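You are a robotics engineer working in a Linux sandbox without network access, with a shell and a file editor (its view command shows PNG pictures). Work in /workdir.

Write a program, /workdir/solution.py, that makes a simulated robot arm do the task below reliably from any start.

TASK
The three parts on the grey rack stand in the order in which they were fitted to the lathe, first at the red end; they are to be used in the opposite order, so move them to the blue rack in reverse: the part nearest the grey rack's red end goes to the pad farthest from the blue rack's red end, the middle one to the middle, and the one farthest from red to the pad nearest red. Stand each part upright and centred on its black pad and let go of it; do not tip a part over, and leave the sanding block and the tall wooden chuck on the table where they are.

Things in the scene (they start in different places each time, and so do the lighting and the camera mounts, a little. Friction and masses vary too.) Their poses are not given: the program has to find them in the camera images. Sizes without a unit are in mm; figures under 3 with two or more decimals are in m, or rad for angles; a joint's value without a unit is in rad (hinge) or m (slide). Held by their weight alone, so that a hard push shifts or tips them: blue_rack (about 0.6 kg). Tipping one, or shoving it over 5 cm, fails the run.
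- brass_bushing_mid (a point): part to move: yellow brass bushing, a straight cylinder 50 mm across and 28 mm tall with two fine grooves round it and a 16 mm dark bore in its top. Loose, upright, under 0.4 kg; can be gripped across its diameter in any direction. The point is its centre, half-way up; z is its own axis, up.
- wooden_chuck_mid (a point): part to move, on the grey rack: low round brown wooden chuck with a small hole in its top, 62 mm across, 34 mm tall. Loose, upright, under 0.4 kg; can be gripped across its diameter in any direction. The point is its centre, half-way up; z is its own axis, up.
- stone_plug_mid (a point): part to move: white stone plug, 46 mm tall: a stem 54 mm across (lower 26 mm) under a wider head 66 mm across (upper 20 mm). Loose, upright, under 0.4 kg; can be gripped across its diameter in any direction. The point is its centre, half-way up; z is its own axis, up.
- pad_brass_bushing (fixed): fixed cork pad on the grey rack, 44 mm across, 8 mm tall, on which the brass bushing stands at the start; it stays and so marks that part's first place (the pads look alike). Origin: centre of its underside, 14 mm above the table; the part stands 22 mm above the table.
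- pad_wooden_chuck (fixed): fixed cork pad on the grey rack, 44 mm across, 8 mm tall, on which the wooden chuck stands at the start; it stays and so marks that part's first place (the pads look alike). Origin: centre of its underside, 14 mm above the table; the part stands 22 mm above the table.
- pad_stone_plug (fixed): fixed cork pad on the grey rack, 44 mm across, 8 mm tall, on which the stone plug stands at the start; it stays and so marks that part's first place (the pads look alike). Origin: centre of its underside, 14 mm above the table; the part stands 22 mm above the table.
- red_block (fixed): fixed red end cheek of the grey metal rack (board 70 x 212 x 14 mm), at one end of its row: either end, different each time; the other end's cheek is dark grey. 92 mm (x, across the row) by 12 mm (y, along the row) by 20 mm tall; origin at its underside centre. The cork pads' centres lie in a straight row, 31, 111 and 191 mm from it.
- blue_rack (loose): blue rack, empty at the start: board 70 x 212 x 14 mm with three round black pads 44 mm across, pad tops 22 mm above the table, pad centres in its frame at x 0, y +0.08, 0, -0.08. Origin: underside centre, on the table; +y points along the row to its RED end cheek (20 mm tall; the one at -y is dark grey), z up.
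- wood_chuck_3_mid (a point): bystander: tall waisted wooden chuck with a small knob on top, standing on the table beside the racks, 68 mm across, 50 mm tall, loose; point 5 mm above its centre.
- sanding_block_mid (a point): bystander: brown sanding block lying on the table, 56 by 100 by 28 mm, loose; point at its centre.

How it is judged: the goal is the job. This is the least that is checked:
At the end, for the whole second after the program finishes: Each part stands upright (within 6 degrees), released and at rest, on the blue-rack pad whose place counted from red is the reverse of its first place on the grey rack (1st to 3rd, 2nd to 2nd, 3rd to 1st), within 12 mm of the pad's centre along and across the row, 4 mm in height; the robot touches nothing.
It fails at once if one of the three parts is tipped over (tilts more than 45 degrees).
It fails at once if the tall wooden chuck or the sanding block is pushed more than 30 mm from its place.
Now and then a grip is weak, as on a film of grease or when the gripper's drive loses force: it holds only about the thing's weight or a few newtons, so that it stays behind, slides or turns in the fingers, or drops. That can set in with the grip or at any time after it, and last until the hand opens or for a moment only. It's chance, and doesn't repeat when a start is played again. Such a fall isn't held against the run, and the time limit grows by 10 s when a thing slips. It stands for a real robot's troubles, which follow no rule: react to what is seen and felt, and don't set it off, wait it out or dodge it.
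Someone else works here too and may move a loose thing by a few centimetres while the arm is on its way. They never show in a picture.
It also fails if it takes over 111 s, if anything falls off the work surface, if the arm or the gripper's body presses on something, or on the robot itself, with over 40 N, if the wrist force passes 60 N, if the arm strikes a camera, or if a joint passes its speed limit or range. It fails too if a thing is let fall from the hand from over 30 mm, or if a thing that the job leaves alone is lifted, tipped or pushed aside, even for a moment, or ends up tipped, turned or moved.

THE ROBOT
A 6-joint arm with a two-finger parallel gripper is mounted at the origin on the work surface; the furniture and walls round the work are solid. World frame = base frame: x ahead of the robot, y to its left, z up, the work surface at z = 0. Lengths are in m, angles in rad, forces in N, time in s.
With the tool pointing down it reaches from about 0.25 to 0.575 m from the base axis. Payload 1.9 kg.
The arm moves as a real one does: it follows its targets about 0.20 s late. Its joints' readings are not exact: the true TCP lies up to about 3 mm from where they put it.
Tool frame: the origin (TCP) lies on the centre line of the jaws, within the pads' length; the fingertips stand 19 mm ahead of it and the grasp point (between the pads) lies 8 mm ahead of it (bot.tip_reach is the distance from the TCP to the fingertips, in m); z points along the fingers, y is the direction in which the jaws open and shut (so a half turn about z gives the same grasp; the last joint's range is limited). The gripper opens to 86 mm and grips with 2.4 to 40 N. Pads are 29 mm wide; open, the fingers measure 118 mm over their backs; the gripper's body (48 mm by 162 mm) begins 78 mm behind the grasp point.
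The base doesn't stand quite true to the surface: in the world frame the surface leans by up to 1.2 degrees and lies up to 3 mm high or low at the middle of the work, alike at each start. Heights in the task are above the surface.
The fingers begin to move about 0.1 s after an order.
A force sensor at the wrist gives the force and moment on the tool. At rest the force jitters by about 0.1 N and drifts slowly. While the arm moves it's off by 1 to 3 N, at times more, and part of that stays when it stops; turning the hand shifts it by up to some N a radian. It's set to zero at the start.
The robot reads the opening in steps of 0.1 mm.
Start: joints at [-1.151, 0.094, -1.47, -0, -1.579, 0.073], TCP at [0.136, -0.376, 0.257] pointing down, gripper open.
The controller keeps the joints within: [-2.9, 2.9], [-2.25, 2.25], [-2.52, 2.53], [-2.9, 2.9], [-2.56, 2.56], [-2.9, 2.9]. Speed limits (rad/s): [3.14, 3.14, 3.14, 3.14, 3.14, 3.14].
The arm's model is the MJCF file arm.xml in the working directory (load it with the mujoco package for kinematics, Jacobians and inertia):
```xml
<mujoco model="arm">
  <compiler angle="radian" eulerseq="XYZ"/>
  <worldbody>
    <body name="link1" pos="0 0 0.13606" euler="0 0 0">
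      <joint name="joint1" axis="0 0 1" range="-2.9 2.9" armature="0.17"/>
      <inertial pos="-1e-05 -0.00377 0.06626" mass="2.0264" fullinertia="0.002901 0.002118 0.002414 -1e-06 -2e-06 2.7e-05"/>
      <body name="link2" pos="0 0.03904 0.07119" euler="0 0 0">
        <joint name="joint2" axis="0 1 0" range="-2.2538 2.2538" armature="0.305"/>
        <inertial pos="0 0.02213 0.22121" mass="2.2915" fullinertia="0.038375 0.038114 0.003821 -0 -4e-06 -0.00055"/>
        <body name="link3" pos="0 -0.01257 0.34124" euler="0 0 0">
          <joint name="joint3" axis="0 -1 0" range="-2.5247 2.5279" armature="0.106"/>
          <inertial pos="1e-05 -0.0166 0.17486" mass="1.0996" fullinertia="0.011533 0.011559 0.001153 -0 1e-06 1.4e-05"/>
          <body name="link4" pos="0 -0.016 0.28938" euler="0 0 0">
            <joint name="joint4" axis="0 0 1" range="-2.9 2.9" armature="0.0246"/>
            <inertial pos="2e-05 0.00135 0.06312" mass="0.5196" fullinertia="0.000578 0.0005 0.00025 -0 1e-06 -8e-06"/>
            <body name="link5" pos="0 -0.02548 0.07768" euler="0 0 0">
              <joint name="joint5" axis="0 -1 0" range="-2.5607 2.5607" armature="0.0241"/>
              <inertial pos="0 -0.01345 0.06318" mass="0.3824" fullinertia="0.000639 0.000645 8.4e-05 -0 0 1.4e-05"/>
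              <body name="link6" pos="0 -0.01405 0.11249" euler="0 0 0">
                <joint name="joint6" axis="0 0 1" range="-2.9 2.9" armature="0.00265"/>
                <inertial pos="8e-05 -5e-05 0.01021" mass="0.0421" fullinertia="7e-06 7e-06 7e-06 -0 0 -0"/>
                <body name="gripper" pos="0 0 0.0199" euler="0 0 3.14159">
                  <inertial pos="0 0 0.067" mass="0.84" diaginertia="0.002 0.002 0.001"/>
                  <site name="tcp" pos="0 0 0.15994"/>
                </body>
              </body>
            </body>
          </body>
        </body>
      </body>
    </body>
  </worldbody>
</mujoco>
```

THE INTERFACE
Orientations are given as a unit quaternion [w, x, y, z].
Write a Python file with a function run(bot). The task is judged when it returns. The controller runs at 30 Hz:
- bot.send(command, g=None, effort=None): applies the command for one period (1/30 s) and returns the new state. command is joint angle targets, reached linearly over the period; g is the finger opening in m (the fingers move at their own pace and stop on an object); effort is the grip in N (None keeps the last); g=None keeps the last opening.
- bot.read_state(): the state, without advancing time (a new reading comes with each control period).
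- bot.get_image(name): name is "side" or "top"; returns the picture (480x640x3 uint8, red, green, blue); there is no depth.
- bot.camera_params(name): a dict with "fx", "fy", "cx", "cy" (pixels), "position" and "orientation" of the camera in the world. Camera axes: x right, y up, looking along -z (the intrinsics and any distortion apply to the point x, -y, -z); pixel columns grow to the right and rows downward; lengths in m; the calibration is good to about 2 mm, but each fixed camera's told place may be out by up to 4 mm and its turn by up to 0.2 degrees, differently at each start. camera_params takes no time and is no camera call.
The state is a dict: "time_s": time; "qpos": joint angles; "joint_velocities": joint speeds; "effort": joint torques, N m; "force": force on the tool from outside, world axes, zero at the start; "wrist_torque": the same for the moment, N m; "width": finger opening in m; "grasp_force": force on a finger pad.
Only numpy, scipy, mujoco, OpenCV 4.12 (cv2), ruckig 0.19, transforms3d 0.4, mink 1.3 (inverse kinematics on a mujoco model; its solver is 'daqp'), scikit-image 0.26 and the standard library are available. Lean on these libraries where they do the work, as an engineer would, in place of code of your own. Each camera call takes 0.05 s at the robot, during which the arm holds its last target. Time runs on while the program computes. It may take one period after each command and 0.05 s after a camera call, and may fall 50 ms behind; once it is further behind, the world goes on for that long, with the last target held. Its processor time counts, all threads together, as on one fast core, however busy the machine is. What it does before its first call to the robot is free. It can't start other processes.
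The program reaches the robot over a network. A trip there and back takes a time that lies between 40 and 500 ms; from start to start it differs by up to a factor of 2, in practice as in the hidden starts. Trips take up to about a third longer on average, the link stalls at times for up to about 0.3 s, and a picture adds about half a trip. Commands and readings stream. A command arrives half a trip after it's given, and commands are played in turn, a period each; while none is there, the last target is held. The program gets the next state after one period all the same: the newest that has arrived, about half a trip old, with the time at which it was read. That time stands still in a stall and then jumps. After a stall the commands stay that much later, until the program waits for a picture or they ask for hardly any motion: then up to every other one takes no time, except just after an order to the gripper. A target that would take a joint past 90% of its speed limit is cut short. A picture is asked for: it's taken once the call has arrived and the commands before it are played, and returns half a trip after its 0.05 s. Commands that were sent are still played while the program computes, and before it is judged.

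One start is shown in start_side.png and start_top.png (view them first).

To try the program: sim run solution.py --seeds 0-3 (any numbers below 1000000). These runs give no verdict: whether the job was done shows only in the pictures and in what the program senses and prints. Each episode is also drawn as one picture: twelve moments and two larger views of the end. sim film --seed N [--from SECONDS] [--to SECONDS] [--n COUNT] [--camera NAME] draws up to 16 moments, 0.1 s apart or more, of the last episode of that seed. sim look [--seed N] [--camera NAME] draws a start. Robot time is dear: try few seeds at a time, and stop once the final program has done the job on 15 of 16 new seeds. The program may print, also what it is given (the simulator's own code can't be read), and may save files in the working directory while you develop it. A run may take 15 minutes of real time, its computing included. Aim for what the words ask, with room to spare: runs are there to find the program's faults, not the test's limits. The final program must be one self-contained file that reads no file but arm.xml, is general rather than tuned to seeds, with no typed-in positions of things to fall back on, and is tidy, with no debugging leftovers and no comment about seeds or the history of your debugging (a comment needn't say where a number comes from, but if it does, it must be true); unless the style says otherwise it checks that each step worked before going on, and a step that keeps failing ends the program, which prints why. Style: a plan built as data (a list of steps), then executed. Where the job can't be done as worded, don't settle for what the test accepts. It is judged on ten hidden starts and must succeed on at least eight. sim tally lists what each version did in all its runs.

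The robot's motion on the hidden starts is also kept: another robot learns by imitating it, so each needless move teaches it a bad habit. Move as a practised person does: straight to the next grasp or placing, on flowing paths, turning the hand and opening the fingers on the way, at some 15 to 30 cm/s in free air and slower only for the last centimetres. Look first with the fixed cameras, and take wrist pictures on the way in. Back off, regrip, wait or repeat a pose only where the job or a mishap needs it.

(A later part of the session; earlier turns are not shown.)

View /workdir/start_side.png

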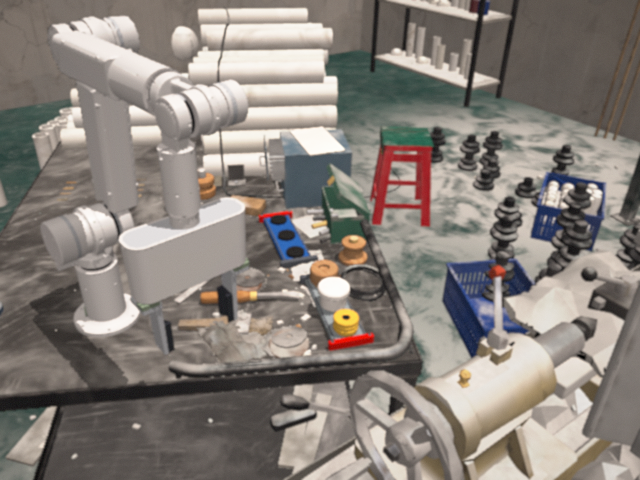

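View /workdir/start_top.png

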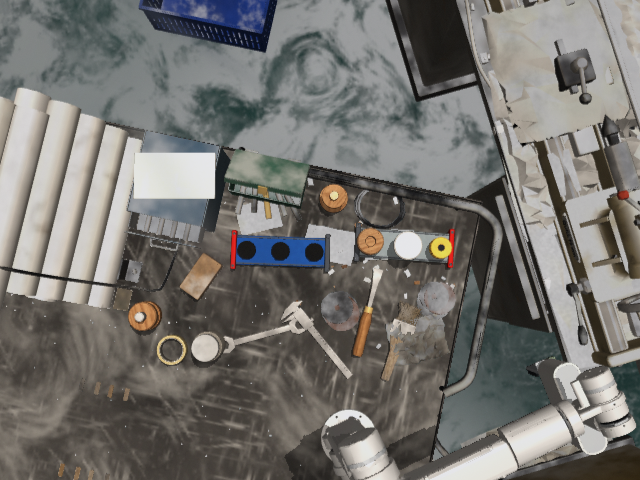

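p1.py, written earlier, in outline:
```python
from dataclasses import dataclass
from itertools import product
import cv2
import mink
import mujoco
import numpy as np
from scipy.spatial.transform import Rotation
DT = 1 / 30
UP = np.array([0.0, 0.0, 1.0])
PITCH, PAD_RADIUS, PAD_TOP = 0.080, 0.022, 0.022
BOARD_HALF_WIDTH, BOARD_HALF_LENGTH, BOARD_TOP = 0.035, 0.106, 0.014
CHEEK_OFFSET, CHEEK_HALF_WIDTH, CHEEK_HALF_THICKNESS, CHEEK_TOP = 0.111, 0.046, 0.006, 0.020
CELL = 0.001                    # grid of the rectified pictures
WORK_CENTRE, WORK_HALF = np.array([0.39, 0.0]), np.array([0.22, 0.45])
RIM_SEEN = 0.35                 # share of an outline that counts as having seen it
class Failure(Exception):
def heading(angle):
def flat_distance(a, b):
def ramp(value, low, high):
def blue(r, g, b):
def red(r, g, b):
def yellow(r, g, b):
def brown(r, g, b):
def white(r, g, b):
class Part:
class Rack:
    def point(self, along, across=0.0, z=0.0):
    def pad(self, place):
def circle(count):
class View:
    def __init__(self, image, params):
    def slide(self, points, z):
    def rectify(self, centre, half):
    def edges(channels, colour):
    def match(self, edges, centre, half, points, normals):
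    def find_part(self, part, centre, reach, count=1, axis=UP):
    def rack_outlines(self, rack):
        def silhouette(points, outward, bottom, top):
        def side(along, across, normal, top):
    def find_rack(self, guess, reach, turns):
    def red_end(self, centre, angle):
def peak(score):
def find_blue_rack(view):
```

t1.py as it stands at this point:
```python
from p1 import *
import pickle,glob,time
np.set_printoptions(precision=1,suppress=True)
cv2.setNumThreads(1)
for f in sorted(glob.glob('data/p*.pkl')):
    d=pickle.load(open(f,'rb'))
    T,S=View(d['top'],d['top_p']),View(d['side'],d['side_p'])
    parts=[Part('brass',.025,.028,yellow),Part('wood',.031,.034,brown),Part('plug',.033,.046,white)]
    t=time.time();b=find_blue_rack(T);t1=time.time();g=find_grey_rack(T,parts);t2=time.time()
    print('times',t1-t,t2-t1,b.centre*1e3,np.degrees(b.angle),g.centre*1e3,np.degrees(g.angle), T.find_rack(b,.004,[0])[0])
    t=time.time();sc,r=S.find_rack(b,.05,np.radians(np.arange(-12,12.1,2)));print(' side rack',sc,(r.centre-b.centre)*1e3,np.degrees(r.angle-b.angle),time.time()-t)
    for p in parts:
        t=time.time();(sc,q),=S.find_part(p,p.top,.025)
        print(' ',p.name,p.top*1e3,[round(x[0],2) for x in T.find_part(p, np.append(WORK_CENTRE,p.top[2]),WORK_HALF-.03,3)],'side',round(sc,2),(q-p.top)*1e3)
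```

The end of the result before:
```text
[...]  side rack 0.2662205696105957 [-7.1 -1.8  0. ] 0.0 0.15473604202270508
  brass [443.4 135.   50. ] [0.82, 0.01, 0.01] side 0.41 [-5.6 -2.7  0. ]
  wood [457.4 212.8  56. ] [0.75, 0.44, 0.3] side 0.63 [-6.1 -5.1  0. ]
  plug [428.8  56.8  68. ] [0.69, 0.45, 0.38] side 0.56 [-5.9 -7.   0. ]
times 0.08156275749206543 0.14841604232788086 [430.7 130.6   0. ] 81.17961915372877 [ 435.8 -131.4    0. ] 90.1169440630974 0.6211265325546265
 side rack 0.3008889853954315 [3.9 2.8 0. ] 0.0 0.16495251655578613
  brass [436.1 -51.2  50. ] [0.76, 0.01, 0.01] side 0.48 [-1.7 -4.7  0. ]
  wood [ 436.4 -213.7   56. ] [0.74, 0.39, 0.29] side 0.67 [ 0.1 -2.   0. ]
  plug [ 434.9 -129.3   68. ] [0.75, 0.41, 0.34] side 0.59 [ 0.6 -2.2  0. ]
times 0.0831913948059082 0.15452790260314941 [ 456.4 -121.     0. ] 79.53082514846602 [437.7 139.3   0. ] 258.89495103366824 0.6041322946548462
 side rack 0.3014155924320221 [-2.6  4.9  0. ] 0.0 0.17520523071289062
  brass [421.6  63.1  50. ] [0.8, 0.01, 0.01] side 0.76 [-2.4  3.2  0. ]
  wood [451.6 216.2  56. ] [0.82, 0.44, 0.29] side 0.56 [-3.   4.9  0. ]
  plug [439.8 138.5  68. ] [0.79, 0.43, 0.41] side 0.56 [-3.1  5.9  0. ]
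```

```bash
cd /workdir; cat > t2.py <<'E'
from p1 import *
import pickle,glob,time
rows=[]
for f in sorted(glob.glob('data/p*.pkl'))[:3]:
    d=pickle.load(open(f,'rb'))
    T,S=View(d['top'],d['top_p']),View(d['side'],d['side_p'])
    b=find_blue_rack(T);sc,r=S.find_rack(b,.05,[0]);row=[]
    for V,k in((T,b),(S,r)):
        c=k.point(0,z=BOARD_TOP);ch=V.rectify(c,(.07,.15))
        e=np.linalg.norm(V.edges(ch,blue),axis=2)
        im=np.dstack([ch[2]*.5,e*255,ch[0]*.5]).astype('u1');im=cv2.resize(im,None,fx=3,fy=3,interpolation=0)
        for P,N in V.rack_outlines(k):
            for q in (V.slide(P,c[2])-c)[:,:2]*1e3+[70.5,150.5]: cv2.circle(im,(int(q[1]*3),int(q[0]*3)),1,(0,0,255),-1)
        row.append(im)
    rows.append(np.hstack(row))
cv2.imwrite('m.png',np.vstack(rows))
E
python t2.py
```

View /workdir/m.png

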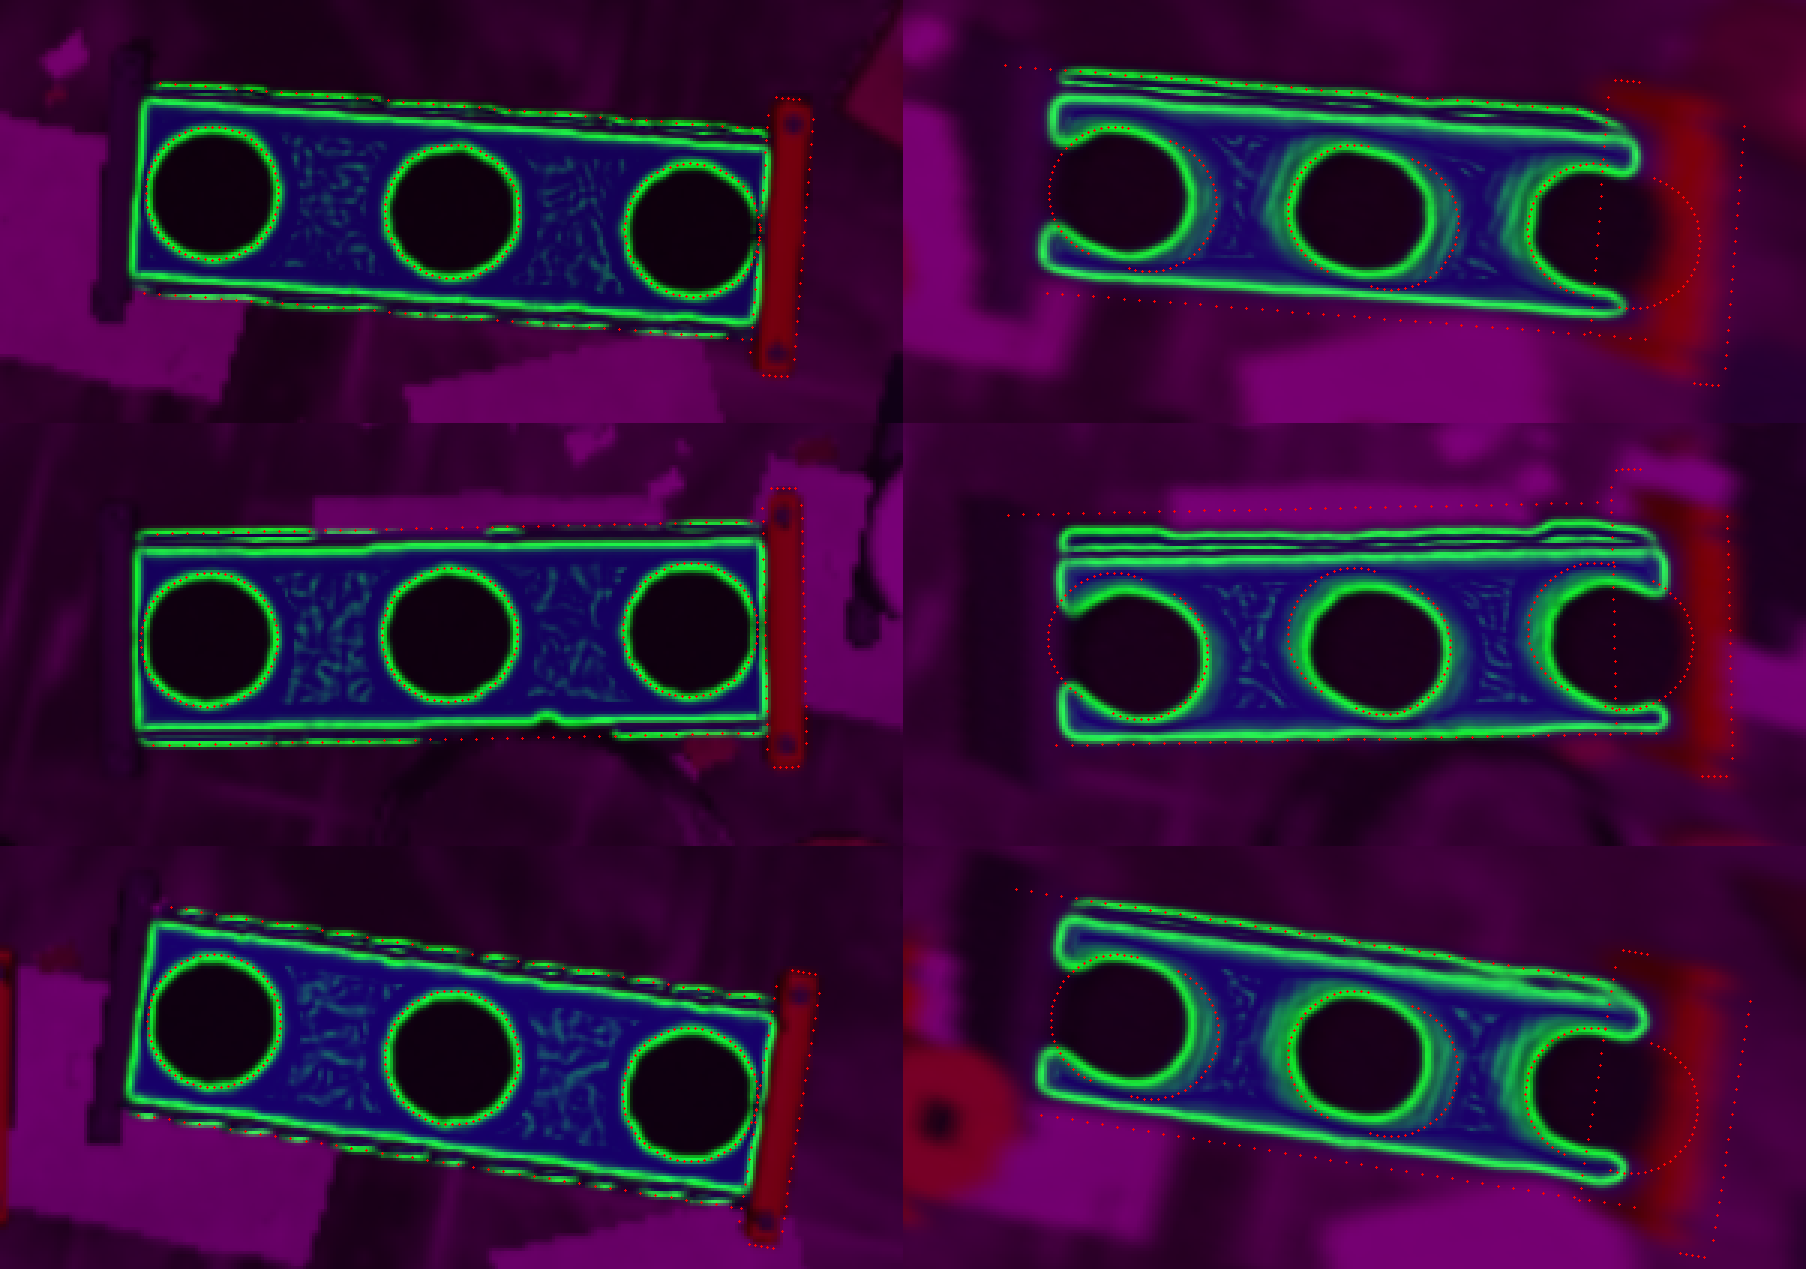

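```bash
cd /workdir; cat > logw.py <<'E'


import pickle as _pk, time as _tm
_run = run
class _Log:
    def __init__(s, bot): s.b=bot; s.L=[]; s.I=[]; s.tip_reach=bot.tip_reach
    def send(s,c,g=None,effort=None):
        st=s.b.send(c,g=g,effort=effort); s.L.append((np.array(c),g,effort,st)); return st
    def read_state(s): return s.b.read_state()
    def camera_params(s,n): return s.b.camera_params(n)
    def get_image(s,n):
        im=s.b.get_image(n); s.I.append((n,len(s.L),im,s.b.camera_params(n),s.b.read_state())); return im
def run(bot):
    b=_Log(bot)
    try: _run(b)
    finally:
        f='data/r%d.pkl'%(_tm.time_ns()%10**13//10**5); print('log',f); _pk.dump((b.L,b.I),open(f,'wb'))
E
cat > x1.py <<'E'

class Arm:
    def __init__(self, bot):
        self.bot=bot; self.model=mujoco.MjModel.from_xml_path('arm.xml')
        self.cfg=mink.Configuration(self.model); self.state=bot.read_state(); self.cfg.update(self.state['qpos'])
        self.task=mink.FrameTask('tcp','site',1.0,1.0)
        T=self.cfg.get_transform_frame_to_world('tcp','site'); self.pos=T.translation().copy()
        R=T.rotation().as_matrix(); self.yaw=np.arctan2(R[1,1],R[0,1]); print('start',self.pos,R,self.yaw); self.g=.086; self.e=20
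    def step(self,pos,yaw):
        y=heading(yaw); R=np.column_stack([np.cross(y,-UP),y,-UP])
        self.task.set_target(mink.SE3.from_rotation_and_translation(mink.SO3.from_matrix(R),pos))
        for _ in range(2): self.cfg.integrate_inplace(mink.solve_ik(self.cfg,[self.task],1.0,'daqp',1e-6),1.0)
        self.pos,self.yaw=pos,yaw; self.state=self.bot.send(self.cfg.q,g=self.g,effort=self.e)
    def go(self,p,yaw=None,v=.2):
        a,y0=self.pos,self.yaw; yaw=y0 if yaw is None else y0+(yaw-y0+np.pi/2)%np.pi-np.pi/2
        n=int(max(np.linalg.norm(p-a)/v*1.5,.4)/DT)
        for i in range(1,n+1):
            t=i/n;s=t*t*(3-2*t); self.step(a+s*(p-a),y0+s*(yaw-y0))
    def wait(self,n):
        for _ in range(n): self.step(self.pos,self.yaw)
def run(bot):
    look=lambda n: View(bot.get_image(n),bot.camera_params(n))
    T=look('top');look('side')
    parts=[Part('brass',.025,.028,yellow),Part('wood',.031,.034,brown),Part('plug',.033,.046,white)]
    b=find_blue_rack(T);g=find_grey_rack(T,parts);a=Arm(bot)
    order=sorted(parts,key=lambda p:-(p.top-g.centre)@heading(g.angle))
    for k,p in enumerate(order):
        both=lambda:(look('side'),look('top'))
        tip=p.top-(p.height-.008)*UP+.019*UP
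        a.g=.086
        a.go(np.append(tip[:2],.11),g.angle+np.pi/2);both()
        a.go(tip,v=.1);a.wait(8);look('side');a.g=2*p.radius-.012;a.wait(25);both()
        a.go(tip+.07*UP)
        d=b.pad(2-k)+(.008+.019)*UP
        a.go(d+.07*UP,b.angle+np.pi/2);both()
        a.go(d+.012*UP);a.wait(8);f0=a.state['force'][2]
        while a.state['force'][2]-f0<3 and a.pos[2]>d[2]-.015: a.step(a.pos-.015*DT*UP,a.yaw)
        a.wait(15);print(p.name,p.top,d,a.pos,a.state['force'],f0,a.state['width'],a.state['grasp_force'])
        a.g=2*p.radius+.018;a.wait(12);both()
        a.go(d+.07*UP)
    a.go(np.array([.3,0,.2]));a.wait(8);both()
E
cat p1.py x1.py logw.py > test.py; sim run test.py --seeds 0-1
```

```text
seed 0: ran (41.85 s, 0.28 s of it while the program computed)
  peaks (forces smoothed over 0.04 s; joint_speed as a share of its limit): {'wrist_N': 18.09, 'joint_speed': 0.25}
  printed:
    start [ 0.13698516 -0.37446192  0.25451431] [[ 3.41769425e-01 -9.39783800e-01 -2.62926795e-04]
     [-9.39751794e-01 -3.41760069e-01  8.16213322e-03]
     [-7.76049846e-03 -2.54248165e-03 -9.99966655e-01]] -2.792802379586293
    wood [0.45744215 0.21283876 0.056     ] [ 0.46328174 -0.19697938  0.049     ] [ 0.46328174 -0.19697938  0.045     ] [-3.82383462  1.76669374 16.75577481] -1.1055052336098636 0.061 19.652995613032544
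    brass [0.44343721 0.13500574 0.05      ] [ 0.46163139 -0.11699641  0.049     ] [ 0.46163139 -0.11699641  0.045     ] [-5.04079881  1.03998625 16.47613943] -3.7892934709369444 0.049654 19.996677339076996
    plug [0.42881502 0.05676492 0.068     ] [ 0.45998103 -0.03701343  0.049     ] [ 0.45998103 -0.03701343  0.0445    ] [-4.60864258  0.17731539 17.15196803] -3.1472392856202838 0.058072 20.434736003517173
    log data/r14828397.pkl
seed 1: ran (38.85 s, 0.22 s of it while the program computed)
  peaks (forces smoothed over 0.04 s; joint_speed as a share of its limit): {'wrist_N': 18.96, 'joint_speed': 0.2}
  printed:
    start [ 0.13698709 -0.37446219  0.25451367] [[ 3.41772491e-01 -9.39782685e-01 -2.63565652e-04]
     [-9.39750686e-01 -3.41763143e-01  8.16107386e-03]
     [-7.75971293e-03 -2.54154454e-03 -9.99966663e-01]] -2.7927991092227598
    plug [ 0.44791946 -0.20662902  0.068     ] [0.42859532 0.08852852 0.049     ] [0.42859532 0.08852852 0.045     ] [0.14584866 0.70600584 1.1794277 ] -1.9989721550170212 0.057096 14.885867880730075
    wood [ 0.44171313 -0.1196565   0.056     ] [0.43473103 0.16829288 0.049     ] [0.43473103 0.16829288 0.0435    ] [-6.29013145 -2.07134209 17.74701032] -1.1719618287568354 0.059902 19.79988177019038
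    brass [ 0.43487373 -0.04696034  0.05      ] [0.44086674 0.24805724 0.049     ] [0.44086674 0.24805724 0.0435    ] [-6.448892   -3.1007806  15.48741723] -3.4578728742483866 0.049654 20.037004351615906
    log data/r14908380.pkl
seed 0 drawn, picture: /workdir/pics/film_6_0.png
seed 1 drawn, picture: /workdir/pics/film_6_1.png
2 run
```

```bash
cd /workdir; cat > an.py <<'E'
import pickle,numpy as np,mujoco,cv2,sys
m=mujoco.MjModel.from_xml_path('arm.xml');D=mujoco.MjData(m)
def fk(q): D.qpos[:]=q;mujoco.mj_kinematics(m,D);return D.site_xpos[0].copy()
def load(f):
    L,I=pickle.load(open(f,'rb'))
    return L,I,np.array([fk(l[0]) for l in L])*1e3,np.array([fk(l[3]['qpos']) for l in L])*1e3
def plot(series,out,W=1800,H=220):
    ims=[]
    for name,ys in series:
        im=np.full((H,W,3),255,'u1');lo=min(y.min() for y in ys);hi=max(y.max() for y in ys)+1e-9
        for y,c in zip(ys,[(255,0,0),(0,150,0),(0,0,255),(0,0,0)]):
            cv2.polylines(im,[np.stack([np.linspace(0,W-1,len(y)),H-5-(y-lo)/(hi-lo)*(H-10)],1).astype('i4')],0,c,1,cv2.LINE_AA)
        for k in range(0,len(y),50): cv2.putText(im,str(k),(int(k/len(y)*W),H-3),0,.35,(90,90,90))
        cv2.putText(im,f'{name} {lo:.1f}..{hi:.1f}',(5,15),0,.5,(0,0,0));im[-1]=0;ims.append(im)
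    cv2.imwrite(out,np.vstack(ims))
def overview(f,out):
    L,I,C,P=load(f);F=np.array([l[3]['force'] for l in L]);t=np.array([l[3]['time_s'] for l in L])
    plot([('z',[C[:,2],P[:,2]]),('y',[C[:,1],P[:,1]]),('speed',[np.linalg.norm(np.diff(P,axis=0),axis=1)/np.maximum(np.diff(t),.02)]),('F',F.T),('w',[np.array([l[3]['width']*1e3 for l in L]),np.array([l[3]['grasp_force'] for l in L])])],out)
def sheet(f,out,cols=6):
    L,I=pickle.load(open(f,'rb'));ims=[]
    for n,k,im,p,s in I:
        c=im[150:390,190:430] if n=='side' else im[90:410,170:490]
        c=cv2.resize(c,(330,330),interpolation=cv2.INTER_CUBIC)[...,::-1].copy();cv2.putText(c,f'{len(ims)} {k} t{s["time_s"]:.1f}',(3,14),0,.5,(0,255,255));ims.append(c)
    while len(ims)%cols: ims.append(ims[0]*0)
    cv2.imwrite(out,np.vstack([np.hstack(ims[i:i+cols]) for i in range(0,len(ims),cols)]))
if __name__=='__main__': overview(sys.argv[1],'o.png');sheet(sys.argv[1],'s.png')
E
python an.py data/r14908380.pkl; python -c "
from an import *
sheet('data/r14828397.pkl','s2.png')"
```

View /workdir/o.png

View /workdir/s.png

View /workdir/s2.png

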